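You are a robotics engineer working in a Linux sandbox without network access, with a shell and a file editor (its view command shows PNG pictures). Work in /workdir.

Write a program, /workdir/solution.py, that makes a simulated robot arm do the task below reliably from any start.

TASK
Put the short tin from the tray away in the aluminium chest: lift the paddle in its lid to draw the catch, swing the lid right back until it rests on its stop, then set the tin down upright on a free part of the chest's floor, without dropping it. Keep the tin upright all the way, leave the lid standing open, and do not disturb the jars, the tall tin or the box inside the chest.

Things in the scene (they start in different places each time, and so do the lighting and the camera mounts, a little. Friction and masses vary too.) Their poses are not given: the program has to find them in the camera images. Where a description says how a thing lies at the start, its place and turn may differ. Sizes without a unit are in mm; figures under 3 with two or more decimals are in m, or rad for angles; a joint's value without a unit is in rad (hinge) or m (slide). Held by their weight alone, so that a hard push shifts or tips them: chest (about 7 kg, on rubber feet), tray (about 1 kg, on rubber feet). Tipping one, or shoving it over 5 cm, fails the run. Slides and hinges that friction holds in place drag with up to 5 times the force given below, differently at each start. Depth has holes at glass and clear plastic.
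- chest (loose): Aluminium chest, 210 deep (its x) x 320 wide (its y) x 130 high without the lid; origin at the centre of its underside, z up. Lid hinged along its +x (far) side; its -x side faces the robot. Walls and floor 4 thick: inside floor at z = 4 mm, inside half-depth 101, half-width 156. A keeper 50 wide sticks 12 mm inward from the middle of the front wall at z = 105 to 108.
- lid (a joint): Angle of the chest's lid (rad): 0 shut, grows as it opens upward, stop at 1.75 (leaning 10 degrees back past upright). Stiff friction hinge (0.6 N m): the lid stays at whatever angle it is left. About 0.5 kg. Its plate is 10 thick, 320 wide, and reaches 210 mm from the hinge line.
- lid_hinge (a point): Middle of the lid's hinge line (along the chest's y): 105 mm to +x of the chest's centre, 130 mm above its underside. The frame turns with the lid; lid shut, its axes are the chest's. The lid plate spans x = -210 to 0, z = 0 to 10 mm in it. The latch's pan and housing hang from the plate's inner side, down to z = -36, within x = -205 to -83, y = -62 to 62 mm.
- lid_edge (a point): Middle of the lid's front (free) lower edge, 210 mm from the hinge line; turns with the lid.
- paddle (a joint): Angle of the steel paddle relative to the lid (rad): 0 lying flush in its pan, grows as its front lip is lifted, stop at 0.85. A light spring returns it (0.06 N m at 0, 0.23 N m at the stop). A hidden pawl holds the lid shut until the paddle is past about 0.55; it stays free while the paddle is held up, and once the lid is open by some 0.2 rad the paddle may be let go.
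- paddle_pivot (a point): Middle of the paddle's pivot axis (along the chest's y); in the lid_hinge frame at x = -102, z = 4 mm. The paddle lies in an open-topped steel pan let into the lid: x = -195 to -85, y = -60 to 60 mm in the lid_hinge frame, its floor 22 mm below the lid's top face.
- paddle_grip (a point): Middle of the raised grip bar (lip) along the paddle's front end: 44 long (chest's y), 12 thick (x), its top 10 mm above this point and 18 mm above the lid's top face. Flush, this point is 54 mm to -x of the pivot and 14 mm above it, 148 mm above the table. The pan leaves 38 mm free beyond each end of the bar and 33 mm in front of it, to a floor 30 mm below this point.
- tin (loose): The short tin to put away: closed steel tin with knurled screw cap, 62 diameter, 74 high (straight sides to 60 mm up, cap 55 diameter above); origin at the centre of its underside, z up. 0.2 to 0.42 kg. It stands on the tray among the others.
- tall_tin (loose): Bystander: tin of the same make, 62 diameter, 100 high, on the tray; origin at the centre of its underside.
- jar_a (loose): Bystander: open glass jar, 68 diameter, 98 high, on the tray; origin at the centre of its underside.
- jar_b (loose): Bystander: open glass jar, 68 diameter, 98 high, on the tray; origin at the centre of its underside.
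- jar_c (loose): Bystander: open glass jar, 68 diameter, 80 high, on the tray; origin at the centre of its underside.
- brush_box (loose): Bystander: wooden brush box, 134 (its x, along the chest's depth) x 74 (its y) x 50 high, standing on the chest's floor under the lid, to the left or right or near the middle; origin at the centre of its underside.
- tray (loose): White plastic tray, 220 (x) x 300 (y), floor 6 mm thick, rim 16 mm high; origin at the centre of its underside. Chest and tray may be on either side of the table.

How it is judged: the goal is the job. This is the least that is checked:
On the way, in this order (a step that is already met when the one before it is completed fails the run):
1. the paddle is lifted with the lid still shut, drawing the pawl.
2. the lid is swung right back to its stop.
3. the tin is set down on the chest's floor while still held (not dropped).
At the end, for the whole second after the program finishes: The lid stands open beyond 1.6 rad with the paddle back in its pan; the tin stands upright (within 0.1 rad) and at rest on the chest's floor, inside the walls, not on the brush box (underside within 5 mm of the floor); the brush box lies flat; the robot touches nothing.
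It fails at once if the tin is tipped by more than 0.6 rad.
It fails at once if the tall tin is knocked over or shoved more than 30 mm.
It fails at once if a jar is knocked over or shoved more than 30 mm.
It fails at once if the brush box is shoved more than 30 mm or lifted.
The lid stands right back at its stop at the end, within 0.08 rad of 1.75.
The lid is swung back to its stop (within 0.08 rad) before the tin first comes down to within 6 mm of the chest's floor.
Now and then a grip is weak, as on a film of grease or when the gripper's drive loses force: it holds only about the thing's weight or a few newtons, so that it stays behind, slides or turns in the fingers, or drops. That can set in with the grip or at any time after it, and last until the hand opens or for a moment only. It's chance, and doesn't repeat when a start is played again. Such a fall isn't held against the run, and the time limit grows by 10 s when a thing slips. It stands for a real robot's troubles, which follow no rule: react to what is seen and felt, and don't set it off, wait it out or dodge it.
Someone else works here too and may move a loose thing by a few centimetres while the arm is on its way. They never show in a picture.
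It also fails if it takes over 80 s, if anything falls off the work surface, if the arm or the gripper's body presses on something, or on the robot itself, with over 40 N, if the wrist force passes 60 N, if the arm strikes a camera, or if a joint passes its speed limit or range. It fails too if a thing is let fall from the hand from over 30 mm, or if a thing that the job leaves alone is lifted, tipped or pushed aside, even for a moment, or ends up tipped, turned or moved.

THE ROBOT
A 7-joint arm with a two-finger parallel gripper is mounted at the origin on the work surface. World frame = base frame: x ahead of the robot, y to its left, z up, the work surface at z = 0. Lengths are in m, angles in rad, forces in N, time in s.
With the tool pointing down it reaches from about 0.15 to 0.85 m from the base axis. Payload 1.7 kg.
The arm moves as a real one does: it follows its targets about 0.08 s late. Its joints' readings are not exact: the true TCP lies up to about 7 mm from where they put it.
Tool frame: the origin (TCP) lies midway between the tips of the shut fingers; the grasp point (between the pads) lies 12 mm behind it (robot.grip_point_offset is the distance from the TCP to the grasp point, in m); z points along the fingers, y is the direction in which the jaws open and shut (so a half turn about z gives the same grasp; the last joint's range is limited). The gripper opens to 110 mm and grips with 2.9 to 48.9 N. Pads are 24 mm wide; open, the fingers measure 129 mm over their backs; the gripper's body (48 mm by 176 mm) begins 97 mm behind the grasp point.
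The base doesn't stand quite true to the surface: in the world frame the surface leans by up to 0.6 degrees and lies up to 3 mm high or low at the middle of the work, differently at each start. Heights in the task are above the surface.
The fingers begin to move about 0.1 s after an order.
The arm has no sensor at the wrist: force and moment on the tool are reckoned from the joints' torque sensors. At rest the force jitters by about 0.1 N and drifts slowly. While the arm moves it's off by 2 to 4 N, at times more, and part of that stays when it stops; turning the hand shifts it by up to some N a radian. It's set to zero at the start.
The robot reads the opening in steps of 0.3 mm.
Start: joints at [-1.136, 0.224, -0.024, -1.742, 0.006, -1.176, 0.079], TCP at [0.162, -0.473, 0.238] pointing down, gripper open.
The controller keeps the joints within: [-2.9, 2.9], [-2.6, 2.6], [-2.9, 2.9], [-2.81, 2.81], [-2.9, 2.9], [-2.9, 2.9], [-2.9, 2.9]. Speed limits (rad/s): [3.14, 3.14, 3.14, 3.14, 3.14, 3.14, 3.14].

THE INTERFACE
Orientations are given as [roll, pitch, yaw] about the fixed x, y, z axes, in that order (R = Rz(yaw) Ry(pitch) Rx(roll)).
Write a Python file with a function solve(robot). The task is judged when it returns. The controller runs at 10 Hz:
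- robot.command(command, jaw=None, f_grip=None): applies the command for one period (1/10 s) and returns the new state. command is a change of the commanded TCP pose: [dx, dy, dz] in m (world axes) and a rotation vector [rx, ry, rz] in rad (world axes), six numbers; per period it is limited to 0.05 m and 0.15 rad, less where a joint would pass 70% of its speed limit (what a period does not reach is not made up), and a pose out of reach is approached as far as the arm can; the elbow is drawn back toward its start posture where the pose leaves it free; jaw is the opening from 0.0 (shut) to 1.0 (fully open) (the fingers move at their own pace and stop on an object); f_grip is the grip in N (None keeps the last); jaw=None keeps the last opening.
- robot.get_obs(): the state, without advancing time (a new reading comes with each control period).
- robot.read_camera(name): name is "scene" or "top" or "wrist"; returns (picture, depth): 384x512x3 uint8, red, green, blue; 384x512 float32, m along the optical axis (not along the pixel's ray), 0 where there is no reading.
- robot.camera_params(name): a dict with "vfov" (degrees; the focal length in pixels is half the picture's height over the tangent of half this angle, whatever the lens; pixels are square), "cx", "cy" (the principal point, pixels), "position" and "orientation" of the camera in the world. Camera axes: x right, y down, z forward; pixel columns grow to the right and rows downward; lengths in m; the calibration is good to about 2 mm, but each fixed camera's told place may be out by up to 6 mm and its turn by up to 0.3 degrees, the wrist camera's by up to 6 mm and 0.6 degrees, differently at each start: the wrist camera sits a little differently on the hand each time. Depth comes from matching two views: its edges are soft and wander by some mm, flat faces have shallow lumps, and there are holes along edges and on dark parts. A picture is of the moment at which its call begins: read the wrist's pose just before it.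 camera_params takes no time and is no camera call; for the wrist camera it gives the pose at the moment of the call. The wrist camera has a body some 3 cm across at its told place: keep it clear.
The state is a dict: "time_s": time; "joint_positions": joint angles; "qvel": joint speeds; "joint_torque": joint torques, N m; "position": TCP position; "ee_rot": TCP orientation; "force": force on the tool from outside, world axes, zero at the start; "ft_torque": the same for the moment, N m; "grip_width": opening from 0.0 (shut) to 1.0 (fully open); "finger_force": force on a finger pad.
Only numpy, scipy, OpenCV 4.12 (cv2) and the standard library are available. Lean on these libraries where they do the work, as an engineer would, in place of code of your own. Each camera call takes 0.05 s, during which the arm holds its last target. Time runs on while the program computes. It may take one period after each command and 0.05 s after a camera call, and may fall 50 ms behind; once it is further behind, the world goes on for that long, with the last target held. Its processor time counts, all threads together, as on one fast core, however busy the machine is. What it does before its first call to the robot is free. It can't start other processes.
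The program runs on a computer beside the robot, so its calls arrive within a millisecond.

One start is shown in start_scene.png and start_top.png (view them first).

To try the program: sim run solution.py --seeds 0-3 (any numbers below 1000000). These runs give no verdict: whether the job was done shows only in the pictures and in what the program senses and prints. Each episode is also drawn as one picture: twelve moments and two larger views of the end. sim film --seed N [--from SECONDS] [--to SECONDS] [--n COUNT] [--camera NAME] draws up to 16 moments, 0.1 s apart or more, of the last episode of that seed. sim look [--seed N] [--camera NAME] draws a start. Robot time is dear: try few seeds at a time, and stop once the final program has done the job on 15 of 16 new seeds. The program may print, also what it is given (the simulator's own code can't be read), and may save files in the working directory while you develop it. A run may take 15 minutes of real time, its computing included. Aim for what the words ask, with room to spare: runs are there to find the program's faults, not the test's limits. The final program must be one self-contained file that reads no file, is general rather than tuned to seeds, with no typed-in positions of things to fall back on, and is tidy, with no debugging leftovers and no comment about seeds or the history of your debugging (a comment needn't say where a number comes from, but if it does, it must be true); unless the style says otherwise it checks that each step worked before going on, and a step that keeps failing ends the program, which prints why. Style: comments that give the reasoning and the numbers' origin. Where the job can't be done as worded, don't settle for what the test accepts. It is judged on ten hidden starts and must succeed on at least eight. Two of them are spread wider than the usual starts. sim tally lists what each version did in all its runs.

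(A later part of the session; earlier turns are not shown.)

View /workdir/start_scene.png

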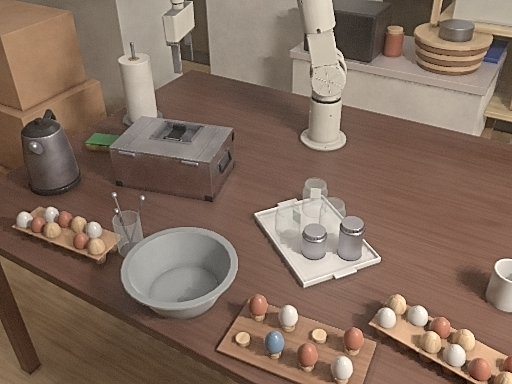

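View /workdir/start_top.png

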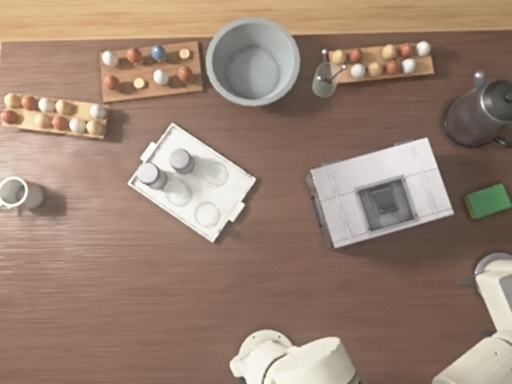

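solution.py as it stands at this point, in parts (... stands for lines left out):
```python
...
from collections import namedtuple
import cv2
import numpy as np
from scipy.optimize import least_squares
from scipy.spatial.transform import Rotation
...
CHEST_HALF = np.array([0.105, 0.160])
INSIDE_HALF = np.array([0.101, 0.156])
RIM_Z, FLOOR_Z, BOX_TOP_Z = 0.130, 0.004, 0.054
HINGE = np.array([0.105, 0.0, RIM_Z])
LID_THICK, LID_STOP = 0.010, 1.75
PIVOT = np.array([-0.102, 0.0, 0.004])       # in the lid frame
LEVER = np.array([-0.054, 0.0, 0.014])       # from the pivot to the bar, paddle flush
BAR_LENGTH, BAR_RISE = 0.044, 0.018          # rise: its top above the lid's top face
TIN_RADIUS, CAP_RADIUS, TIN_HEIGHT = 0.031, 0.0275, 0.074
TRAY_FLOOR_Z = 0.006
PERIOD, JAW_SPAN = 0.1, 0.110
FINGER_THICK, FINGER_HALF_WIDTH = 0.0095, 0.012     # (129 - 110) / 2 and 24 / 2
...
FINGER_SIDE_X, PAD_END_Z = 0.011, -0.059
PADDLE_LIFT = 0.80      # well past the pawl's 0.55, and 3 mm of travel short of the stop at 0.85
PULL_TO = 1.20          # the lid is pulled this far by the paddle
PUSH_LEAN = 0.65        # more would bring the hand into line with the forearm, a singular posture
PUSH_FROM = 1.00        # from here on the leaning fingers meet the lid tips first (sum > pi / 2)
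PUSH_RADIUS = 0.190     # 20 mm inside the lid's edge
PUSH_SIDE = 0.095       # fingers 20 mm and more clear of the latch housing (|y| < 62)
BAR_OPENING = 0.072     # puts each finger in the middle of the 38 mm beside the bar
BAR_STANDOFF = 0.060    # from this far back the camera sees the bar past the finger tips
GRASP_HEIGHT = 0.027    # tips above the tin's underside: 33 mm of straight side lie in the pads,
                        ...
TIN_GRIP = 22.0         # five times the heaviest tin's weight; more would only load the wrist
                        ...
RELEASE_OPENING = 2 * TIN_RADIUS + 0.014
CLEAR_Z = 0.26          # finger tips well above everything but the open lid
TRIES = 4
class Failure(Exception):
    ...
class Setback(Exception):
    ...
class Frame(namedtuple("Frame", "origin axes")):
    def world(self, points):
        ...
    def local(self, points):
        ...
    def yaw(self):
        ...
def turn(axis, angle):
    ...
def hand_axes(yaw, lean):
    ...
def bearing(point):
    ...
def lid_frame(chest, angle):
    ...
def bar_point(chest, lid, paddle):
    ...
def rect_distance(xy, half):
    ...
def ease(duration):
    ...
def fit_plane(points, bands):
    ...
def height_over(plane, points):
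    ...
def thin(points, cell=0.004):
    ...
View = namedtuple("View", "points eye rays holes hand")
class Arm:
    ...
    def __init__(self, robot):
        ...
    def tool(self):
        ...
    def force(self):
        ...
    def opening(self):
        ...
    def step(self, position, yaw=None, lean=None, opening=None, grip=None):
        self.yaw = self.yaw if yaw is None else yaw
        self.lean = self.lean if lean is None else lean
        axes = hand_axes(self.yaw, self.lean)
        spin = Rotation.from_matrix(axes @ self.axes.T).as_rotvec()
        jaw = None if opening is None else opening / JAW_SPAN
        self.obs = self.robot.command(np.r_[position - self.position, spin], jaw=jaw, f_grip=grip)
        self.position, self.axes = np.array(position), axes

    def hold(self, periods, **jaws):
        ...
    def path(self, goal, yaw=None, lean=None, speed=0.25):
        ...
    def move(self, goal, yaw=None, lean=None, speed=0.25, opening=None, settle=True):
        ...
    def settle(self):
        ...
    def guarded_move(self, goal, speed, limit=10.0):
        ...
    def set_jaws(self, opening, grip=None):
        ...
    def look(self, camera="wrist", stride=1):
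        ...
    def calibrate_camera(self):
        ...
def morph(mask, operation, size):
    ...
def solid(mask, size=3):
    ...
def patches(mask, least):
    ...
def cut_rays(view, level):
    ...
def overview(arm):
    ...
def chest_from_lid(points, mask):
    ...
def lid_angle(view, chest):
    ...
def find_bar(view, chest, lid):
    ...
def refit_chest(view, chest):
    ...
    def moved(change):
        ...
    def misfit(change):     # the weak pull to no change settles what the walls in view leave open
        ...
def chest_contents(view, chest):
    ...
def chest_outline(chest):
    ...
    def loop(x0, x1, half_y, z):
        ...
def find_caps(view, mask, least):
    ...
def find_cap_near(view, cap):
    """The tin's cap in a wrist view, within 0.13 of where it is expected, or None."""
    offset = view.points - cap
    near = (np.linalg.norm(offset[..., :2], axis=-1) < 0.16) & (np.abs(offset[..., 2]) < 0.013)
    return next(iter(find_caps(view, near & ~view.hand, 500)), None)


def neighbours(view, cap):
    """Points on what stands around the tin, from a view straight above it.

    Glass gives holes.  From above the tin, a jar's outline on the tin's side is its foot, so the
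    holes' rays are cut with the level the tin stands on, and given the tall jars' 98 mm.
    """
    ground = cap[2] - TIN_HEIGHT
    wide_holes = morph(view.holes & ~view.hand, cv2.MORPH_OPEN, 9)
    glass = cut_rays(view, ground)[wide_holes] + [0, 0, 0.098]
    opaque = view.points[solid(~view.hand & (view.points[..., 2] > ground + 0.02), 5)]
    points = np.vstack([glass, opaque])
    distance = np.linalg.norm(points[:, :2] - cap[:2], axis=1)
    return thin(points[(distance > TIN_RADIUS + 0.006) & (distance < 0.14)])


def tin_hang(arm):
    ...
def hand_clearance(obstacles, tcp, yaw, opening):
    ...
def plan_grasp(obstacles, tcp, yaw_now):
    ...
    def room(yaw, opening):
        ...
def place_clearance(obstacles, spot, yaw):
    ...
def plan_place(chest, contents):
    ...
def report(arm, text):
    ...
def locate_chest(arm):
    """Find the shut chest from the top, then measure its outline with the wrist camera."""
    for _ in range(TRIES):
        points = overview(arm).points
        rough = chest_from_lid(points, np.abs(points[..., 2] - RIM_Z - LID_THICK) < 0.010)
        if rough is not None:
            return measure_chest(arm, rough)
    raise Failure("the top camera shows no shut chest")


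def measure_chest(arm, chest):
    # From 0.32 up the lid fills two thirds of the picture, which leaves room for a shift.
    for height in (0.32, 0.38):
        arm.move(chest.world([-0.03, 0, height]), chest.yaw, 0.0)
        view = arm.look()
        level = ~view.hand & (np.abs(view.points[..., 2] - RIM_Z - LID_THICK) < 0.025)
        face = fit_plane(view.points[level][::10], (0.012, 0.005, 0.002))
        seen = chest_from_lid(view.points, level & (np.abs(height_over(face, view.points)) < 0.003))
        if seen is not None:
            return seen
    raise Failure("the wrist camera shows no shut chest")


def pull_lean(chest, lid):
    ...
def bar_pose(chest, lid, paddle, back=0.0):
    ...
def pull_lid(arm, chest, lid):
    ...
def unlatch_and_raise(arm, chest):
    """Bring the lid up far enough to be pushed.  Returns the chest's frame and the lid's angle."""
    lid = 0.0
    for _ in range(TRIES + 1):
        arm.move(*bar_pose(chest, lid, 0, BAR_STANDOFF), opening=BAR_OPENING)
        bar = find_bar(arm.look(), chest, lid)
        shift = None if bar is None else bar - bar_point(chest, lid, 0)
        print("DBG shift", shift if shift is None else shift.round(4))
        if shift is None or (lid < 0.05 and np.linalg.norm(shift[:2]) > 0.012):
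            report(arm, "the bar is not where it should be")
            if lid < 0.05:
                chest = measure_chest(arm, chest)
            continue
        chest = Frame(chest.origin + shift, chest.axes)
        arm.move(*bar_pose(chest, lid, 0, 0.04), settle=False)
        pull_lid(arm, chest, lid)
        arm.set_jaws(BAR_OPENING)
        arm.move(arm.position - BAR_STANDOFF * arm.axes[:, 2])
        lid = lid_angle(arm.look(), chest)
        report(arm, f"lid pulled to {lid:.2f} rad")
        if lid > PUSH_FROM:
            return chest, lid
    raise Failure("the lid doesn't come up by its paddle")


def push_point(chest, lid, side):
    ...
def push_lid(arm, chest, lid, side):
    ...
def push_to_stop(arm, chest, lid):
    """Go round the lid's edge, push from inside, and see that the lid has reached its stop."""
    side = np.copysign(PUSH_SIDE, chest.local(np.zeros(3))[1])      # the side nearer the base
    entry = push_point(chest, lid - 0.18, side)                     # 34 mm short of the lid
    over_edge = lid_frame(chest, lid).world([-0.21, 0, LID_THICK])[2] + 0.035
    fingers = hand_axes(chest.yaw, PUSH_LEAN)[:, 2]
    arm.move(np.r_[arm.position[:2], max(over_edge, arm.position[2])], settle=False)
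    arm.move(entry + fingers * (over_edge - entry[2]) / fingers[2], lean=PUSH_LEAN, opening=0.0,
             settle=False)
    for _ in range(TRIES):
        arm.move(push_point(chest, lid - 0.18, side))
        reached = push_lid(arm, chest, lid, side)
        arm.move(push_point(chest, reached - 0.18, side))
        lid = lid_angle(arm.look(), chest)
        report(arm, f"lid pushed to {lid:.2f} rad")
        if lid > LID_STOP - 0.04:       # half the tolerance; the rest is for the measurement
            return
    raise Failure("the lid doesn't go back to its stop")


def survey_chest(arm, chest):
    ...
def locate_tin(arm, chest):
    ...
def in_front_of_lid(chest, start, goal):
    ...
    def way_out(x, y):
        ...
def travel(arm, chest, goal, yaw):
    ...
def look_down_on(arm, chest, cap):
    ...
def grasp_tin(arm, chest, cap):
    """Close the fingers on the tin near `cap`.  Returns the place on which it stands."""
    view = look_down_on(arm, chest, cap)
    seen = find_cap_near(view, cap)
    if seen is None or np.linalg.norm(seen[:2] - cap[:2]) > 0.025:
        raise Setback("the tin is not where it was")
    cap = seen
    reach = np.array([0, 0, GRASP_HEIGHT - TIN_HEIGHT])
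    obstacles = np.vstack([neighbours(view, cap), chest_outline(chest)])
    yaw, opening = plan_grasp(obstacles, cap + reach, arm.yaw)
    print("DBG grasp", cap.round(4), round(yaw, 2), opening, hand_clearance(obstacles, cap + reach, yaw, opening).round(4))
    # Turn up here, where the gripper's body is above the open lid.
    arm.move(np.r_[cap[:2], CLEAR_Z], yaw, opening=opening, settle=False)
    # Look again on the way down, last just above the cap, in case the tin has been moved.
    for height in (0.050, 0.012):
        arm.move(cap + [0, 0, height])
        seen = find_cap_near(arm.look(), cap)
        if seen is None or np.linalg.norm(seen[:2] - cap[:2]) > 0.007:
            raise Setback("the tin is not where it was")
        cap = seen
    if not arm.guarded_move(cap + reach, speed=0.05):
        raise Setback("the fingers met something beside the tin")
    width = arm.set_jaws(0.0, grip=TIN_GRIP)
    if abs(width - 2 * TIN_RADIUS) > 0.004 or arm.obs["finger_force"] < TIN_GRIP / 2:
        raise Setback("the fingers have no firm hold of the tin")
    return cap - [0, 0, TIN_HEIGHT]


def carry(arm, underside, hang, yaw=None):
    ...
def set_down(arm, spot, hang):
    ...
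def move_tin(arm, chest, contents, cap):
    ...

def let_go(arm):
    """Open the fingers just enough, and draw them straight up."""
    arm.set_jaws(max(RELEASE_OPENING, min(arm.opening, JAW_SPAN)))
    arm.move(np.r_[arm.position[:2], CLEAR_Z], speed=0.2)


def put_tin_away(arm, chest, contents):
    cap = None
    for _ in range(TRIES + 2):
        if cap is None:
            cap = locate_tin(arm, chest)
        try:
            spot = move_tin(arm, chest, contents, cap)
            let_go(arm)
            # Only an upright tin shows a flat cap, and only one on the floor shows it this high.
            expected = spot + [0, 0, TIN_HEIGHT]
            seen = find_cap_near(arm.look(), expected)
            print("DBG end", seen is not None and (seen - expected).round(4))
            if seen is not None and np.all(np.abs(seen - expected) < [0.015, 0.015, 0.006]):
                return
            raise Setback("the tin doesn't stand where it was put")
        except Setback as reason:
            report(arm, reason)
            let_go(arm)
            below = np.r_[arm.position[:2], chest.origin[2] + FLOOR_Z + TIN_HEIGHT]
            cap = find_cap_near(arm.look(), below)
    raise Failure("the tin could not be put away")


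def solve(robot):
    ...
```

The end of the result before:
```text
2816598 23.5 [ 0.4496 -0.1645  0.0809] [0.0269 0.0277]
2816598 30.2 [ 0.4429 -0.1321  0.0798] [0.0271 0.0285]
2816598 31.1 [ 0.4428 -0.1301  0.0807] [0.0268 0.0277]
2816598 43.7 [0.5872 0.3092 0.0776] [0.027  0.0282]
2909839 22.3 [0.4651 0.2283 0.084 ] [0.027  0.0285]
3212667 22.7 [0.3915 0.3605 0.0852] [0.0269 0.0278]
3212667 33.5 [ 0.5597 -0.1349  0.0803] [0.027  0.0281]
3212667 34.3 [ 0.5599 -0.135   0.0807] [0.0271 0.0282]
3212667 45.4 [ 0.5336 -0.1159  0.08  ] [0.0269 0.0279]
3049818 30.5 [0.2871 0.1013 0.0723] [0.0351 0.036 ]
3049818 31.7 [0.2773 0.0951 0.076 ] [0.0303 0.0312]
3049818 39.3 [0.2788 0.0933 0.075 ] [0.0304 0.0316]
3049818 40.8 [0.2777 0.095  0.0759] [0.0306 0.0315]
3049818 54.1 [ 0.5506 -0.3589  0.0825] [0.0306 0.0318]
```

```bash
cd /workdir; grep -c "upside" solution.py; cat edh.py - > ed.py <<'E'
rep('''def neighbours(view, cap):''','''def upside_down(view, top):
    """Whether the disc at `top` is nearer in size to the tin's base than to its cap."""
    offset = view.points - top
    radii = np.linalg.norm(offset[np.abs(offset[..., 2]) < 0.004, :2], axis=1)
    return np.percentile(radii[radii < TIN_RADIUS + 0.003], 98) > (TIN_RADIUS + CAP_RADIUS) / 2


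def neighbours(view, cap):''')
rep('''    cap = seen
    reach =''','''    cap = seen
    if upside_down(view, cap):
        raise Setback("the tin stands upside down")
    reach =''')
rep("(distance > TIN_RADIUS + 0.006) & (distance < 0.14)])","(distance > TIN_RADIUS + 0.009) & (distance < 0.14)])")
rep('''    return thin(points[(distance >''','''    # Nearer than this is the tin's own soft edge; farther is beyond the hand.
    return thin(points[(distance >''')
rep("max(RELEASE_OPENING, min(arm.opening, JAW_SPAN))","max(RELEASE_OPENING, arm.opening)")
rep("else opening / JAW_SPAN","else min(opening / JAW_SPAN, 1.0)")
rep("    # From 0.32 up the lid fills two thirds of the picture, which leaves room for a shift.\n",'''    """The shut chest's frame from the wrist camera.  From 0.32 up the lid fills two thirds of
    the picture's width, which leaves room for a shift; failing that, the hand goes higher."""
''')
rep('''def put_tin_away(arm, chest, contents):
''','''def put_tin_away(arm, chest, contents):
    """Move the tin and see that it stands; after a setback, find it again and start over."""
''')
rep("    for _ in range(TRIES + 2):","    for _ in range(TRIES):");rep("range(TRIES + 1)","range(TRIES)");rep("TRIES = 4","TRIES = 5")
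s=''.join(l for l in s.splitlines(True) if '"DBG' not in l)
open('solution.py','w').write(s)
E
python3 ed.py; rm -f d/r_*; python3 -c "import solution"; awk 'length>101' solution.py; sed -n '1,62p;/room for the hand/,$p' solution.py
```

```text
0
"""Open the latched chest and put the short tin away in it.

1. The top camera finds chest and tin roughly.  Whatever is touched is measured again from close
   by with the wrist camera, which is calibrated on the fingers: the arm's 7 mm error then cancels.
2. The hand pinches the ends of the paddle's bar, lifts the paddle and pulls the lid two thirds up.
3. The shut fingers push the lid the rest of the way from inside.  That needs no grip, less reach,
   and less force (a longer lever), so the chest is less inclined to tip.
4. The tin is taken from above, watched while it is carried, and lowered until the floor is felt.

Units are m, rad, N and s.  Sizes are from the task's description unless marked as measured.
"""
from collections import namedtuple

import cv2
import numpy as np
from scipy.optimize import least_squares
from scipy.spatial.transform import Rotation

# Chest frame: origin under its middle, +x toward the hinge.  Lid frame: origin on the hinge.
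CHEST_HALF = np.array([0.105, 0.160])
INSIDE_HALF = np.array([0.101, 0.156])
RIM_Z, FLOOR_Z, BOX_TOP_Z = 0.130, 0.004, 0.054
HINGE = np.array([0.105, 0.0, RIM_Z])
LID_THICK, LID_STOP = 0.010, 1.75
PIVOT = np.array([-0.102, 0.0, 0.004])       # in the lid frame
LEVER = np.array([-0.054, 0.0, 0.014])       # from the pivot to the bar, paddle flush
BAR_LENGTH, BAR_RISE = 0.044, 0.018          # rise: its top above the lid's top face
TIN_RADIUS, CAP_RADIUS, TIN_HEIGHT = 0.031, 0.0275, 0.074
TRAY_FLOOR_Z = 0.006

PERIOD, JAW_SPAN = 0.1, 0.110
FINGER_THICK, FINGER_HALF_WIDTH = 0.0095, 0.012     # (129 - 110) / 2 and 24 / 2
# Landmarks in the tool frame, measured in wrist depth pictures: the fingers' side that faces the
# camera, and the step at which the pads end.
FINGER_SIDE_X, PAD_END_Z = 0.011, -0.059

PADDLE_LIFT = 0.80      # well past the pawl's 0.55, and 3 mm of travel short of the stop at 0.85
PULL_TO = 1.20          # the lid is pulled this far by the paddle
PUSH_LEAN = 0.65        # more would bring the hand into line with the forearm, a singular posture
PUSH_FROM = 1.00        # from here on the leaning fingers meet the lid tips first (sum > pi / 2)
PUSH_RADIUS = 0.190     # 20 mm inside the lid's edge
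PUSH_SIDE = 0.095       # fingers 20 mm and more clear of the latch housing (|y| < 62)
BAR_OPENING = 0.072     # puts each finger in the middle of the 38 mm beside the bar
BAR_STANDOFF = 0.060    # from this far back the camera sees the bar past the finger tips
GRASP_HEIGHT = 0.027    # tips above the tin's underside: 33 mm of straight side lie in the pads,
                        # and the gripper's body stays 10 mm above the chest's rim
TIN_GRIP = 22.0         # five times the heaviest tin's weight; more would only load the wrist
                        # harder if the tin met something
RELEASE_OPENING = 2 * TIN_RADIUS + 0.014
CLEAR_Z = 0.26          # finger tips well above everything but the open lid
TRIES = 5


class Failure(Exception):
    """A step can't be completed; the message says why."""


class Setback(Exception):
    """A try at moving the tin went wrong in a way that another try may mend."""


# ---------------------------------------------------------------- geometry
# ---------------------------------------------------------------- room for the hand

def hand_clearance(obstacles, tcp, yaw, opening):
    """Least level gap between obstacle points and the upright hand coming straight down to tcp."""
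    # Each part: middle and half sizes in the tool's x and y, and its underside above the tips.
    parts = [((0, 0), (FINGER_HALF_WIDTH, opening / 2 + FINGER_THICK), 0.0),
             ((0, 0), (0.024, 0.088), 0.108),                # body
             ((0.045, -0.022), (0.045, 0.020), 0.160),       # out to the camera's told place
             ((0, 0), (0.050, 0.050), 0.180),                # flange, estimated from pictures
             ((0, 0), (0.085, 0.085), 0.280)]                # wrist joint, likewise
    local = Frame(tcp, hand_axes(yaw, 0)).local(obstacles)
    return min(rect_distance(local[-local[:, 2] > underside - 0.006, :2] - middle, half)
               .min(initial=1.0) for middle, half, underside in parts)


def plan_grasp(obstacles, tcp, yaw_now):
    """Yaw and opening that leave most room, both to the neighbours and to the tin itself."""
    def room(yaw, opening):
        return min(hand_clearance(obstacles, tcp, yaw, opening), 2 * (opening / 2 - TIN_RADIUS))

    # Within 2.2 rad of the bearing the last joint stays well inside its 2.9 rad.
    options = [(bearing(tcp) + change, opening) for change in np.arange(-2.2, 2.21, 0.1)
               for opening in (0.072, 0.080, 0.088)]
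    best = max(options, key=lambda option: room(*option) - 0.003 * abs(option[0] - yaw_now))
    if room(*best) < 0.002:
        raise Setback("there is no room for the fingers beside the tin")
    return best


def place_clearance(obstacles, spot, yaw):
    tin_gap = np.linalg.norm(obstacles[:, :2] - spot[:2], axis=1).min() - TIN_RADIUS
    return min(tin_gap, hand_clearance(obstacles, spot + [0, 0, GRASP_HEIGHT], yaw, RELEASE_OPENING))


def plan_place(chest, contents):
    """The spot on the chest's floor and the yaw that leave most room for tin and hand."""
    obstacles = np.vstack([thin(contents, 0.006), chest_outline(chest)])
    spots = [chest.world([x, y, FLOOR_Z]) for x in (-0.035, -0.015)
             for y in np.arange(-0.11, 0.111, 0.005)]
    spots = [spot for spot in spots
             if np.linalg.norm(contents[:, :2] - spot[:2], axis=1).min() > TIN_RADIUS]
    options = [(spot, yaw) for spot in spots for yaw in chest.yaw + np.linspace(-1.5, 1.5, 7)
               if abs(yaw - bearing(spot)) < 2.2]
    # More than 35 mm is of no further use: then the least turn of the wrist decides.
    spot, yaw = max(options, key=lambda option: min(place_clearance(obstacles, *option), 0.035)
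                    - 0.002 * abs(option[1] - bearing(option[0])))
    if place_clearance(obstacles, spot, yaw) < 0.005:
        raise Failure("no part of the chest's floor is free")
    return spot, yaw


# ---------------------------------------------------------------- opening the chest

def report(arm, text):
    print(f"{arm.obs['time_s']:5.1f} s  {text}")


def locate_chest(arm):
    """Find the shut chest from the top, then measure its outline with the wrist camera."""
    for _ in range(TRIES):
        points = overview(arm).points
        rough = chest_from_lid(points, np.abs(points[..., 2] - RIM_Z - LID_THICK) < 0.010)
        if rough is not None:
            return measure_chest(arm, rough)
    raise Failure("the top camera shows no shut chest")


def measure_chest(arm, chest):
    """The shut chest's frame from the wrist camera.  From 0.32 up the lid fills two thirds of
    the picture's width, which leaves room for a shift; failing that, the hand goes higher."""
    for height in (0.32, 0.38):
        arm.move(chest.world([-0.03, 0, height]), chest.yaw, 0.0)
        view = arm.look()
        level = ~view.hand & (np.abs(view.points[..., 2] - RIM_Z - LID_THICK) < 0.025)
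        face = fit_plane(view.points[level][::10], (0.012, 0.005, 0.002))
        seen = chest_from_lid(view.points, level & (np.abs(height_over(face, view.points)) < 0.003))
        if seen is not None:
            return seen
    raise Failure("the wrist camera shows no shut chest")


def pull_lean(chest, lid):
    """The hand's lean on the bar.  It turns with the lid at half its rate, and the bar pivots
    between the pads for the rest.  A near chest allows less forward lean (the wrist would
    straighten), a far one less backward lean (reach)."""
    return np.interp(np.linalg.norm(chest.origin[:2]), [0.48, 0.70], [0.25, 0.60]) - lid / 2


def bar_pose(chest, lid, paddle, back=0.0):
    """The hand's pose with the tips 14 mm past the bar's middle (the pan's floor is 30 mm past
    it), or drawn `back` from there."""
    lean = pull_lean(chest, lid)
    fingers = hand_axes(chest.yaw, lean)[:, 2]
    return bar_point(chest, lid, paddle) + (0.014 - back) * fingers, chest.yaw, lean


def pull_lid(arm, chest, lid):
    """Pinch the bar, lift the paddle and pull the lid up; stops early if anything feels wrong."""
    if not arm.guarded_move(bar_pose(chest, lid, 0)[0], speed=0.05):
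        return report(arm, "the fingers met something on the way to the bar")
    zero = arm.hold(2)
    width = arm.set_jaws(0.0, grip=20.0)
    if abs(width - BAR_LENGTH) > 0.004:
        return report(arm, "the fingers missed the bar")
    # The bar has to pivot in the pads, so the grip stays light until it bears the lid.
    stages = [(lid, s * PADDLE_LIFT, 20.0) for s in ease(1.4)]
    stages += [(lid + s * (PULL_TO - lid), PADDLE_LIFT, 45.0)
               for s in ease(0.6 + 2.4 * (PULL_TO - lid))]
    sideways, give = chest.axes[:, 1], 0.0
    for angle, paddle, grip in stages:
        position, yaw, lean = bar_pose(chest, angle, paddle)
        arm.step(position + give * sideways, yaw, lean, grip=grip)
        load = arm.force - zero
        # The two hinges take up errors in their plane, but not along their axes: yield there.
        # Arm and chest give about 0.14 mm per N (measured); a quarter of it per period is stable.
        give = np.clip(give + 3.5e-5 * (load @ sideways), -0.005, 0.005)
        if arm.opening < width - 0.003:
            return report(arm, "the bar slipped out")
        if np.linalg.norm(load) > 46:       # the stiffest hinge takes 3.5 N m / 0.085 m = 41 N
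            return report(arm, "the lid resists too hard")
    arm.hold(1)


def unlatch_and_raise(arm, chest):
    """Bring the lid up far enough to be pushed.  Returns the chest's frame and the lid's angle."""
    lid = 0.0
    for _ in range(TRIES):
        arm.move(*bar_pose(chest, lid, 0, BAR_STANDOFF), opening=BAR_OPENING)
        bar = find_bar(arm.look(), chest, lid)
        shift = None if bar is None else bar - bar_point(chest, lid, 0)
        if shift is None or (lid < 0.05 and np.linalg.norm(shift[:2]) > 0.012):
            report(arm, "the bar is not where it should be")
            if lid < 0.05:
                chest = measure_chest(arm, chest)
            continue
        chest = Frame(chest.origin + shift, chest.axes)
        arm.move(*bar_pose(chest, lid, 0, 0.04), settle=False)
        pull_lid(arm, chest, lid)
        arm.set_jaws(BAR_OPENING)
        arm.move(arm.position - BAR_STANDOFF * arm.axes[:, 2])
        lid = lid_angle(arm.look(), chest)
        report(arm, f"lid pulled to {lid:.2f} rad")
        if lid > PUSH_FROM:
            return chest, lid
    raise Failure("the lid doesn't come up by its paddle")


def push_point(chest, lid, side):
    """The TCP that puts the shut fingers' leading corner on the lid's inner face."""
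    corner = FINGER_SIDE_X * hand_axes(chest.yaw, PUSH_LEAN)[:, 0]
    return lid_frame(chest, lid).world([-PUSH_RADIUS, side, 0]) - corner


def push_lid(arm, chest, lid, side):
    """Swing the lid from `lid` until it resists.  Returns the angle that the hand got to."""
    zero = arm.hold(1)
    start, near = lid - 0.18, LID_STOP - 0.07
    swing = start + ease(0.5 + 2.5 * (near - start)) * (near - start)
    creep = np.arange(near, LID_STOP + 0.07, 0.005)       # 1 mm a period
    drag = []
    for count, angle in enumerate(np.r_[swing, creep]):
        arm.step(push_point(chest, angle, side))
        load = (zero - arm.force) @ lid_frame(chest, angle).axes[:, 2]
        # The stop shows as a rise over the hinge's drag; the chest yields at 21 N (measured).
        if load > 21 or (len(drag) > 3 and load > np.median(drag[-8:]) + 3):
            break
        if count >= len(swing):
            drag.append(load)
    return angle


def push_to_stop(arm, chest, lid):
    """Go round the lid's edge, push from inside, and see that the lid has reached its stop."""
    side = np.copysign(PUSH_SIDE, chest.local(np.zeros(3))[1])      # the side nearer the base
    entry = push_point(chest, lid - 0.18, side)                     # 34 mm short of the lid
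    over_edge = lid_frame(chest, lid).world([-0.21, 0, LID_THICK])[2] + 0.035
    fingers = hand_axes(chest.yaw, PUSH_LEAN)[:, 2]
    arm.move(np.r_[arm.position[:2], max(over_edge, arm.position[2])], settle=False)
    arm.move(entry + fingers * (over_edge - entry[2]) / fingers[2], lean=PUSH_LEAN, opening=0.0,
             settle=False)
    for _ in range(TRIES):
        arm.move(push_point(chest, lid - 0.18, side))
        reached = push_lid(arm, chest, lid, side)
        arm.move(push_point(chest, reached - 0.18, side))
        lid = lid_angle(arm.look(), chest)
        report(arm, f"lid pushed to {lid:.2f} rad")
        if lid > LID_STOP - 0.04:       # half the tolerance; the rest is for the measurement
            return
    raise Failure("the lid doesn't go back to its stop")


def survey_chest(arm, chest):
    """Look into the open chest.  Returns its frame and the points on the brush box."""
    arm.move(chest.world([-0.03, 0, 0.29]), chest.yaw, 0.0, opening=JAW_SPAN)
    view = arm.look()
    chest = refit_chest(view, chest)
    contents = chest_contents(view, chest)
    if len(contents) < 200:         # a third of the box's top, in 4 mm cells
        raise Failure("the brush box is not to be seen in the chest")
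    return chest, contents


# ---------------------------------------------------------------- moving the tin

def locate_tin(arm, chest):
    """The short tin's cap as the top camera shows it (the tall tin's is 26 mm higher).

    The band around the tray's floor takes in the table and the chest's floor too, where a tin
    that has slipped may stand; failing that it may stand on the brush box.
    """
    for swing in (None, 0.6, -0.6):
        if swing is not None:       # the arm may be hiding it: draw back and to one side
            yaw = bearing(chest.origin) + swing
            travel(arm, chest, np.array([0.3 * np.cos(yaw), 0.3 * np.sin(yaw), CLEAR_Z]), yaw)
        view = overview(arm)
        in_chest = rect_distance(chest.local(view.points)[..., :2], INSIDE_HALF) < 0
        for ground, region in ((TRAY_FLOOR_Z, True), (BOX_TOP_Z, in_chest)):
            level = np.abs(view.points[..., 2] - ground - TIN_HEIGHT) < 0.011
            caps = find_caps(view, region & level, 120)
            if caps:
                return caps[0]
    raise Failure("no short tin is to be seen standing upright")


def in_front_of_lid(chest, start, goal):
    """Waypoints to `goal` that keep the hand (0.1 in radius at any yaw) off the open lid, which
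    at the height of the gripper's body begins at x = 0.1 in the chest's frame."""
    wide = CHEST_HALF[1] + 0.12
    ends = chest.local([start, goal])
    line = np.linspace(*ends, 30)
    if not np.any((line[:, 0] > -0.01) & (np.abs(line[:, 1]) < wide)):
        return [goal]

    def way_out(x, y):
        if x <= -0.01:
            return []
        if CHEST_HALF[1] < abs(y) < wide:       # close beside the lid: away from it first
            return [(x, np.copysign(wide, y)), (-0.02, np.copysign(wide, y))]
        return [(-0.02, y)]

    corners = way_out(*ends[0, :2]) + way_out(*ends[1, :2])[::-1]
    return [chest.world([x, y, ends[1, 2]]) for x, y in corners] + [goal]


def travel(arm, chest, goal, yaw):
    for point in in_front_of_lid(chest, arm.position, goal):
        arm.move(point, yaw, 0.0, opening=JAW_SPAN, settle=False)
    arm.settle()


def look_down_on(arm, chest, cap):
    """A view from straight above the tin, where the fingers hide nothing that is near it."""
    yaw = bearing(cap)
    camera = hand_axes(yaw, 0) @ arm.tool.local(arm.robot.camera_params("wrist")["position"])
    travel(arm, chest, np.r_[(cap - camera)[:2], CLEAR_Z], yaw)
    return arm.look()


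def grasp_tin(arm, chest, cap):
    """Close the fingers on the tin near `cap`.  Returns the place on which it stands."""
    view = look_down_on(arm, chest, cap)
    seen = find_cap_near(view, cap)
    if seen is None or np.linalg.norm(seen[:2] - cap[:2]) > 0.025:
        raise Setback("the tin is not where it was")
    cap = seen
    if upside_down(view, cap):
        raise Setback("the tin stands upside down")
    reach = np.array([0, 0, GRASP_HEIGHT - TIN_HEIGHT])
    obstacles = np.vstack([neighbours(view, cap), chest_outline(chest)])
    yaw, opening = plan_grasp(obstacles, cap + reach, arm.yaw)
    # Turn up here, where the gripper's body is above the open lid.
    arm.move(np.r_[cap[:2], CLEAR_Z], yaw, opening=opening, settle=False)
    # Look again on the way down, last just above the cap, in case the tin has been moved.
    for height in (0.050, 0.012):
        arm.move(cap + [0, 0, height])
        seen = find_cap_near(arm.look(), cap)
        if seen is None or np.linalg.norm(seen[:2] - cap[:2]) > 0.007:
            raise Setback("the tin is not where it was")
        cap = seen
    if not arm.guarded_move(cap + reach, speed=0.05):
        raise Setback("the fingers met something beside the tin")
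    width = arm.set_jaws(0.0, grip=TIN_GRIP)
    if abs(width - 2 * TIN_RADIUS) > 0.004 or arm.obs["finger_force"] < TIN_GRIP / 2:
        raise Setback("the fingers have no firm hold of the tin")
    return cap - [0, 0, TIN_HEIGHT]


def carry(arm, underside, hang, yaw=None):
    """Bring the tin's underside to a point.  Returns how low it hangs then.

    Pictures would make the move jerky, so on the way only the jaws are watched: they close by
    7 mm when the tin has slid down to its cap, and the move is then planned anew.
    """
    while True:
        width, steady = arm.opening, True
        for pose in arm.path(underside + [0, 0, hang], yaw, speed=0.2):
            arm.step(*pose)
            steady = arm.opening > width - 0.003
            if not steady:
                break
        hang = tin_hang(arm)
        if steady:
            return hang


def set_down(arm, spot, hang):
    """Lower the tin onto `spot` until the ground is felt to bear it."""
    # Quickly only as far as the tips would still clear a tin that had fallen out of them.
    if arm.position[2] - hang > spot[2] + 0.055:
        hang = carry(arm, spot + [0, 0, 0.055], hang)
    if not arm.guarded_move(spot + [0, 0, hang + 0.006], speed=0.06):
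        arm.move(arm.tool.origin + [0, 0, 0.004])       # it has slid, and touched early
    hang = tin_hang(arm)
    zero = arm.hold(2)
    while arm.position[2] - hang > spot[2] - 0.006:
        arm.step(arm.position - [0, 0, 0.001])
        if arm.force[2] - zero[2] > 6:      # the heaviest tin's 4 N, and the reading's scatter
            break
    # A weak grip lets the tin slide up instead of bearing down, so its height has the last word.
    hang = tin_hang(arm)
    if arm.tool.origin[2] - hang > spot[2] + 0.005:
        raise Setback("the tin has come to rest too high")


def move_tin(arm, chest, contents, cap):
    """Take the tin and stand it on the chest's floor.  Returns the spot."""
    spot, yaw = plan_place(chest, contents)
    start = grasp_tin(arm, chest, cap)
    level = chest.origin[2] + RIM_Z + 0.035      # over the rim even after an unnoticed slide
    # Lift a little first: a tin that doesn't hold is then put back from next to no height.
    hang = GRASP_HEIGHT
    for height in (start[2] + 0.015, level):
        hang = carry(arm, np.r_[start[:2], height], hang)
        if hang > GRASP_HEIGHT + 0.005:
            set_down(arm, start, hang)
            raise Setback("the tin slid in the fingers and was put back")
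    for point in in_front_of_lid(chest, arm.position, np.r_[spot[:2], level]):
        hang = carry(arm, point, hang, yaw)
    # Chest or brush box may have been moved since they were surveyed.
    arm.settle()
    view = arm.look()
    now = refit_chest(view, chest)
    contents = np.vstack([now.world(chest.local(contents)), chest_contents(view, now)])
    spot = now.world(chest.local(spot))
    if place_clearance(contents, spot, yaw) < 0.012:
        spot, yaw = plan_place(now, contents)
    if np.linalg.norm(spot[:2] - arm.position[:2]) > 0.005 or abs(yaw - arm.yaw) > 0.01:
        hang = carry(arm, np.r_[spot[:2], level], hang, yaw)
    set_down(arm, spot, hang)
    return spot


def let_go(arm):
    """Open the fingers just enough, and draw them straight up."""
    arm.set_jaws(max(RELEASE_OPENING, arm.opening))
    arm.move(np.r_[arm.position[:2], CLEAR_Z], speed=0.2)


def put_tin_away(arm, chest, contents):
    """Move the tin and see that it stands; after a setback, find it again and start over."""
    cap = None
    for _ in range(TRIES):
        if cap is None:
            cap = locate_tin(arm, chest)
        try:
            spot = move_tin(arm, chest, contents, cap)
            let_go(arm)
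            # Only an upright tin shows a flat cap, and only one on the floor shows it this high.
            expected = spot + [0, 0, TIN_HEIGHT]
            seen = find_cap_near(arm.look(), expected)
            if seen is not None and np.all(np.abs(seen - expected) < [0.015, 0.015, 0.006]):
                return
            raise Setback("the tin doesn't stand where it was put")
        except Setback as reason:
            report(arm, reason)
            let_go(arm)
            below = np.r_[arm.position[:2], chest.origin[2] + FLOOR_Z + TIN_HEIGHT]
            cap = find_cap_near(arm.look(), below)
    raise Failure("the tin could not be put away")


def solve(robot):
    cv2.setNumThreads(1)        # processor time counts over all threads
    arm = Arm(robot)
    try:
        arm.calibrate_camera()
        chest, lid = unlatch_and_raise(arm, locate_chest(arm))
        push_to_stop(arm, chest, lid)
        put_tin_away(arm, *survey_chest(arm, chest))
        report(arm, "the tin stands in the open chest")
    except Failure as reason:
        report(arm, f"giving up: {reason}")
```

```bash
cd /workdir; sed -i "s/Sizes are from the task's description unless marked as measured./Things' sizes are from the task unless a comment says otherwise./; s/# more would bring the hand into line with the forearm, a singular posture/# much more would line the hand up with the forearm, a singular posture/" solution.py; sim run solution.py --seeds 100-107; sim run solution.py --seeds 108-115
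```

```text
seed 100: ran (40.58 s, 0.08 s of it while the program computed)
  peaks (forces smoothed over 0.04 s; joint_speed as a share of its limit): {'wrist_N': 15.1, 'joint_speed': 0.39}
  printed:
     12.6 s  lid pulled to 1.17 rad
     20.2 s  lid pushed to 1.75 rad
     39.2 s  the tin stands in the open chest
seed 101: ran (39.25 s, 0.05 s of it while the program computed)
  peaks (forces smoothed over 0.04 s; joint_speed as a share of its limit): {'wrist_N': 15.75, 'joint_speed': 0.4}
  printed:
     10.8 s  lid pulled to 1.15 rad
     18.6 s  lid pushed to 1.76 rad
     37.9 s  the tin stands in the open chest
seed 102: ran (37.22 s, 0.07 s of it while the program computed)
  peaks (forces smoothed over 0.04 s; joint_speed as a share of its limit): {'wrist_N': 15.96, 'joint_speed': 0.42}
  printed:
     12.6 s  lid pulled to 1.18 rad
     20.1 s  lid pushed to 1.74 rad
     35.9 s  the tin stands in the open chest
seed 103: ran (38.77 s, 0.07 s of it while the program computed)
  peaks (forces smoothed over 0.04 s; joint_speed as a share of its limit): {'wrist_N': 15.01, 'joint_speed': 0.48}
  printed:
     10.9 s  lid pulled to 1.13 rad
     18.9 s  lid pushed to 1.76 rad
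     37.4 s  the tin stands in the open chest
seed 104: ran (38.83 s, 0.07 s of it while the program computed)
  peaks (forces smoothed over 0.04 s; joint_speed as a share of its limit): {'wrist_N': 15.66, 'joint_speed': 0.42}
  printed:
     12.7 s  lid pulled to 1.17 rad
     20.4 s  lid pushed to 1.75 rad
     37.5 s  the tin stands in the open chest
seed 105: ran (37.94 s, 0.09 s of it while the program computed)
  peaks (forces smoothed over 0.04 s; joint_speed as a share of its limit): {'wrist_N': 15.4, 'joint_speed': 0.46}
  printed:
     12.6 s  lid pulled to 1.18 rad
     20.1 s  lid pushed to 1.74 rad
     36.6 s  the tin stands in the open chest
seed 106: ran (36.11 s, 0.06 s of it while the program computed)
  peaks (forces smoothed over 0.04 s; joint_speed as a share of its limit): {'wrist_N': 16.01, 'joint_speed': 0.43}
  printed:
     11.2 s  lid pulled to 1.15 rad
     18.9 s  lid pushed to 1.75 rad
     34.8 s  the tin stands in the open chest
seed 107: ran (39.22 s, 0.07 s of it while the program computed)
  peaks (forces smoothed over 0.04 s; joint_speed as a share of its limit): {'wrist_N': 16.16, 'joint_speed': 0.44}
  printed:
     12.4 s  lid pulled to 1.19 rad
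     19.9 s  lid pushed to 1.74 rad
     37.9 s  the tin stands in the open chest
seed 100 drawn, picture: /workdir/pics/film_45_100.png
seed 101 drawn, picture: /workdir/pics/film_45_101.png
seed 102 drawn, picture: /workdir/pics/film_45_102.png
seed 103 drawn, picture: /workdir/pics/film_45_103.png
seed 104 drawn, picture: /workdir/pics/film_45_104.png
seed 105 drawn, picture: /workdir/pics/film_45_105.png
seed 106 drawn, picture: /workdir/pics/film_45_106.png
seed 107 drawn, picture: /workdir/pics/film_45_107.png
8 run
seed 108: ran (36.5 s, 0.05 s of it while the program computed)
  peaks (forces smoothed over 0.04 s; joint_speed as a share of its limit): {'wrist_N': 15.99, 'joint_speed': 0.47}
  printed:
     12.3 s  lid pulled to 1.17 rad
     19.6 s  lid pushed to 1.74 rad
     35.1 s  the tin stands in the open chest
seed 109: ran (36.12 s, 0.07 s of it while the program computed)
  peaks (forces smoothed over 0.04 s; joint_speed as a share of its limit): {'wrist_N': 15.71, 'joint_speed': 0.39}
  printed:
     10.7 s  lid pulled to 1.16 rad
     18.2 s  lid pushed to 1.75 rad
     34.8 s  the tin stands in the open chest
seed 110: ran (36.62 s, 0.07 s of it while the program computed)
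  peaks (forces smoothed over 0.04 s; joint_speed as a share of its limit): {'wrist_N': 15.73, 'joint_speed': 0.45}
  printed:
     11.5 s  lid pulled to 1.16 rad
     18.9 s  lid pushed to 1.74 rad
     35.3 s  the tin stands in the open chest
seed 111: ran (36.63 s, 0.07 s of it while the program computed)
  peaks (forces smoothed over 0.04 s; joint_speed as a share of its limit): {'wrist_N': 15.19, 'joint_speed': 0.41}
  printed:
     12.3 s  lid pulled to 1.18 rad
     19.8 s  lid pushed to 1.74 rad
     35.3 s  the tin stands in the open chest
seed 112: ran (37.53 s, 0.07 s of it while the program computed)
  peaks (forces smoothed over 0.04 s; joint_speed as a share of its limit): {'wrist_N': 15.06, 'joint_speed': 0.44}
  printed:
     12.7 s  lid pulled to 1.16 rad
     19.9 s  lid pushed to 1.74 rad
     36.2 s  the tin stands in the open chest
seed 113: ran (38.51 s, 0.06 s of it while the program computed)
  peaks (forces smoothed over 0.04 s; joint_speed as a share of its limit): {'wrist_N': 16.16, 'joint_speed': 0.42}
  printed:
     12.7 s  lid pulled to 1.18 rad
     20.1 s  lid pushed to 1.75 rad
     37.2 s  the tin stands in the open chest
seed 114: ran (37.33 s, 0.07 s of it while the program computed)
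  peaks (forces smoothed over 0.04 s; joint_speed as a share of its limit): {'wrist_N': 15.16, 'joint_speed': 0.45}
  printed:
     11.3 s  lid pulled to 1.14 rad
     19.1 s  lid pushed to 1.76 rad
     36.0 s  the tin stands in the open chest
seed 115: ran (36.98 s, 0.07 s of it while the program computed)
  peaks (forces smoothed over 0.04 s; joint_speed as a share of its limit): {'wrist_N': 15.2, 'joint_speed': 0.43}
  printed:
     11.3 s  lid pulled to 1.16 rad
     19.1 s  lid pushed to 1.76 rad
     35.6 s  the tin stands in the open chest
seed 108 drawn, picture: /workdir/pics/film_53_108.png
seed 109 drawn, picture: /workdir/pics/film_53_109.png
seed 110 drawn, picture: /workdir/pics/film_53_110.png
seed 111 drawn, picture: /workdir/pics/film_53_111.png
seed 112 drawn, picture: /workdir/pics/film_53_112.png
seed 113 drawn, picture: /workdir/pics/film_53_113.png
seed 114 drawn, picture: /workdir/pics/film_53_114.png
seed 115 drawn, picture: /workdir/pics/film_53_115.png
8 run
```

```bash
cd /workdir; cat > m.py <<'E'
import cv2,glob,numpy as np
F=[cv2.imread(glob.glob(f'pics/film_*_{k}.png')[0]) for k in range(100,116)]
g=lambda T,n:np.vstack([np.hstack(T[i:i+n]) for i in range(0,len(T),n)])
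cv2.imwrite('a.png',g([cv2.resize(f[675:,:600],(400,300),interpolation=cv2.INTER_AREA) for f in F],4))
T=[]
for f in F:
    a,b=f[:225,:300],f[450:675,900:]; T.append(np.hstack([b[20:190,30:270],cv2.convertScaleAbs(cv2.absdiff(a,b),alpha=3)[20:190,30:270]]))
cv2.imwrite('b.png',g(T,4))
E
python3 m.py; sim tally
```

View /workdir/a.png

View /workdir/b.png

```text
version 1, grab.py: 8 runs, on seeds 0-7; peak wrist force 0 N, highest fall 0 mm, largest shift of a thing to be left alone 0 mm
version 2, probe.py: 2 runs, on seeds 0-1; peak wrist force 1 N, highest fall 0 mm, largest shift of a thing to be left alone 0 mm
version 3, dev.py: 2 runs, on seeds 0-1; peak wrist force 23 N, highest fall 0 mm, largest shift of a thing to be left alone 0 mm
version 4, dev.py: 8 runs, on seeds 2-9; peak wrist force 16 N, highest fall 0 mm, largest shift of a thing to be left alone 0 mm
version 5, inj.py: 3 runs, on seeds 3,6,9; peak wrist force 16 N, highest fall 0 mm, largest shift of a thing to be left alone 0 mm
version 6, dev.py: 10 runs, on seeds 10-19; peak wrist force 17 N, highest fall 0 mm, largest shift of a thing to be left alone 0 mm
version 7, inj.py: 4 runs, on seeds 11-14; peak wrist force 16 N, highest fall 140 mm, largest shift of a thing to be left alone 0 mm
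version 8, solution.py as it stands: 16 runs, on seeds 100-115; peak wrist force 16 N, highest fall 0 mm, largest shift of a thing to be left alone 0 mm
```

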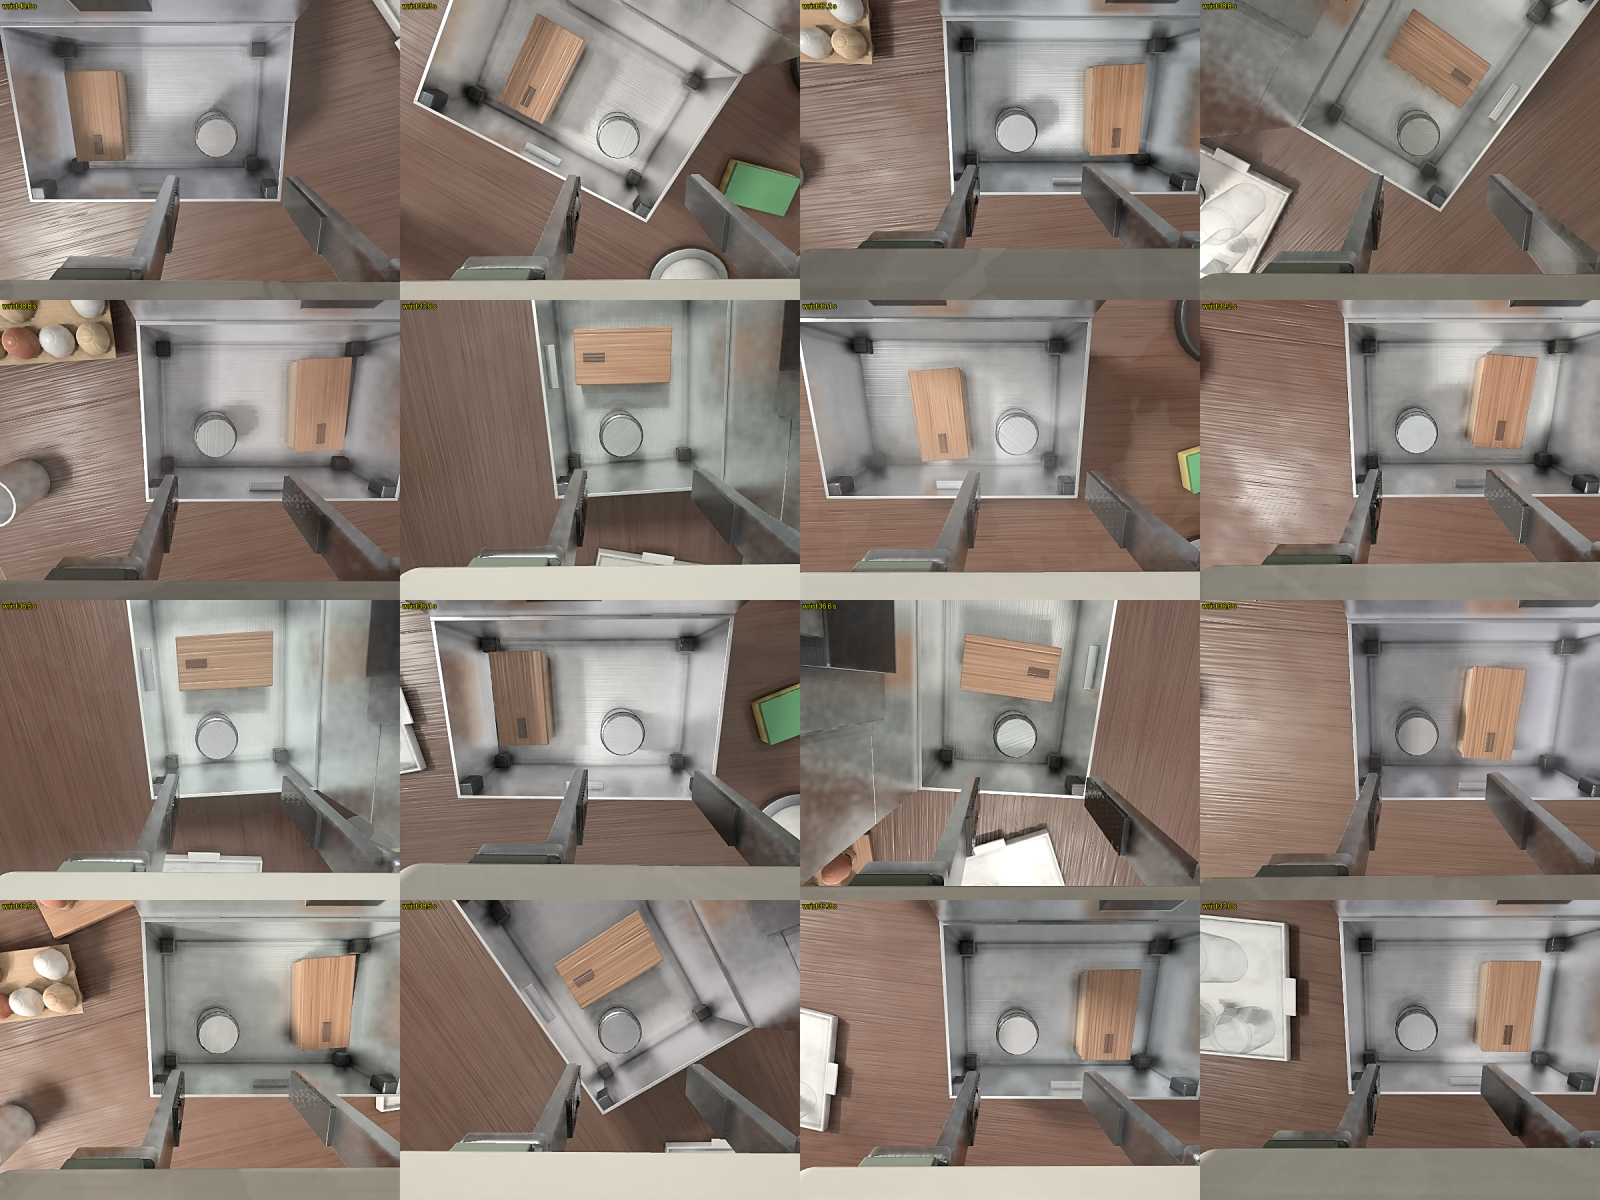

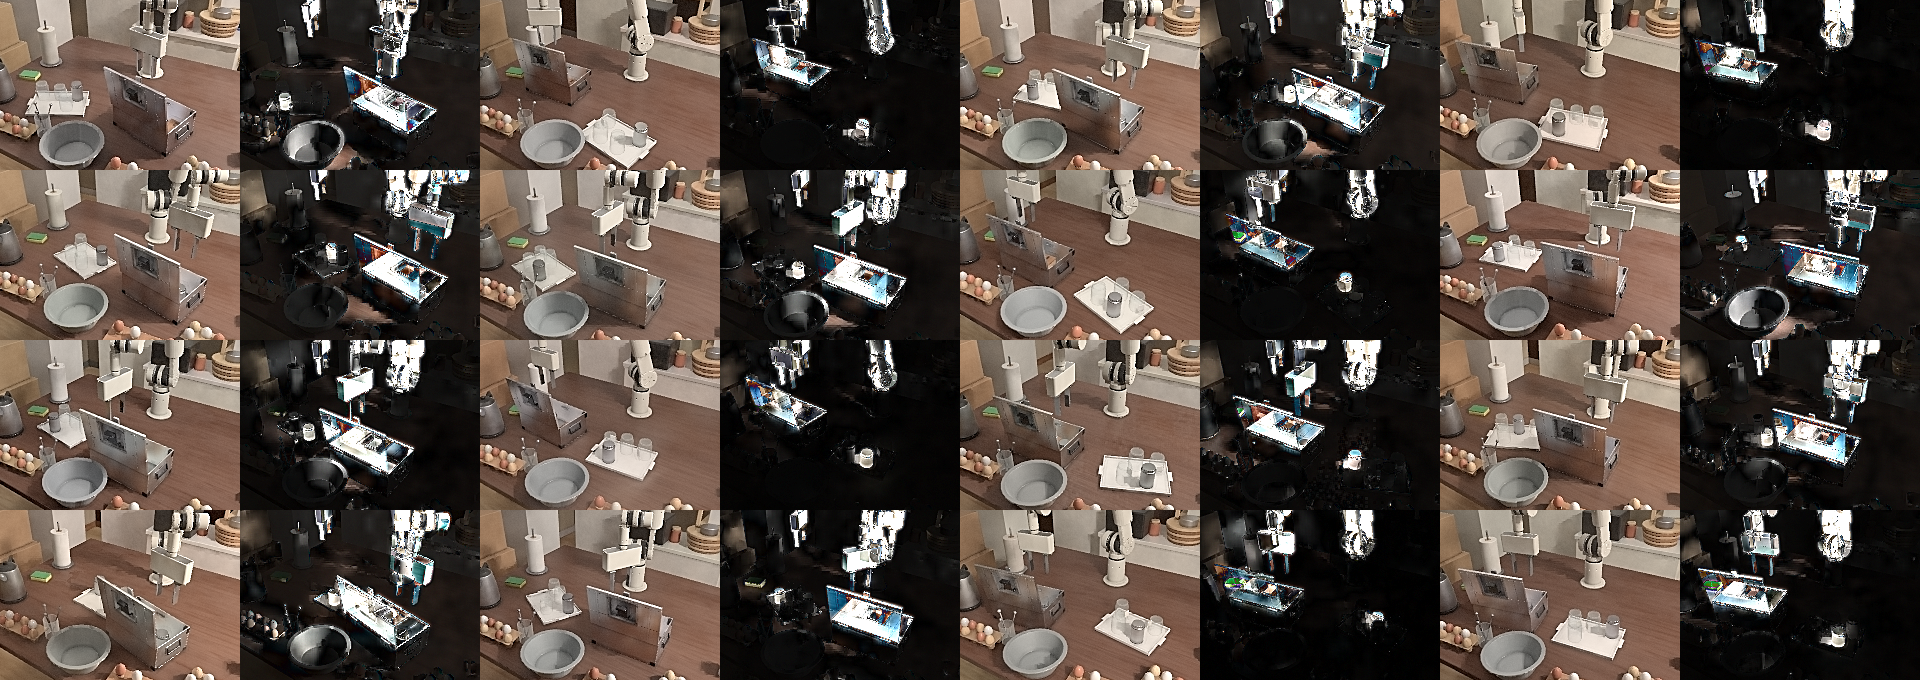

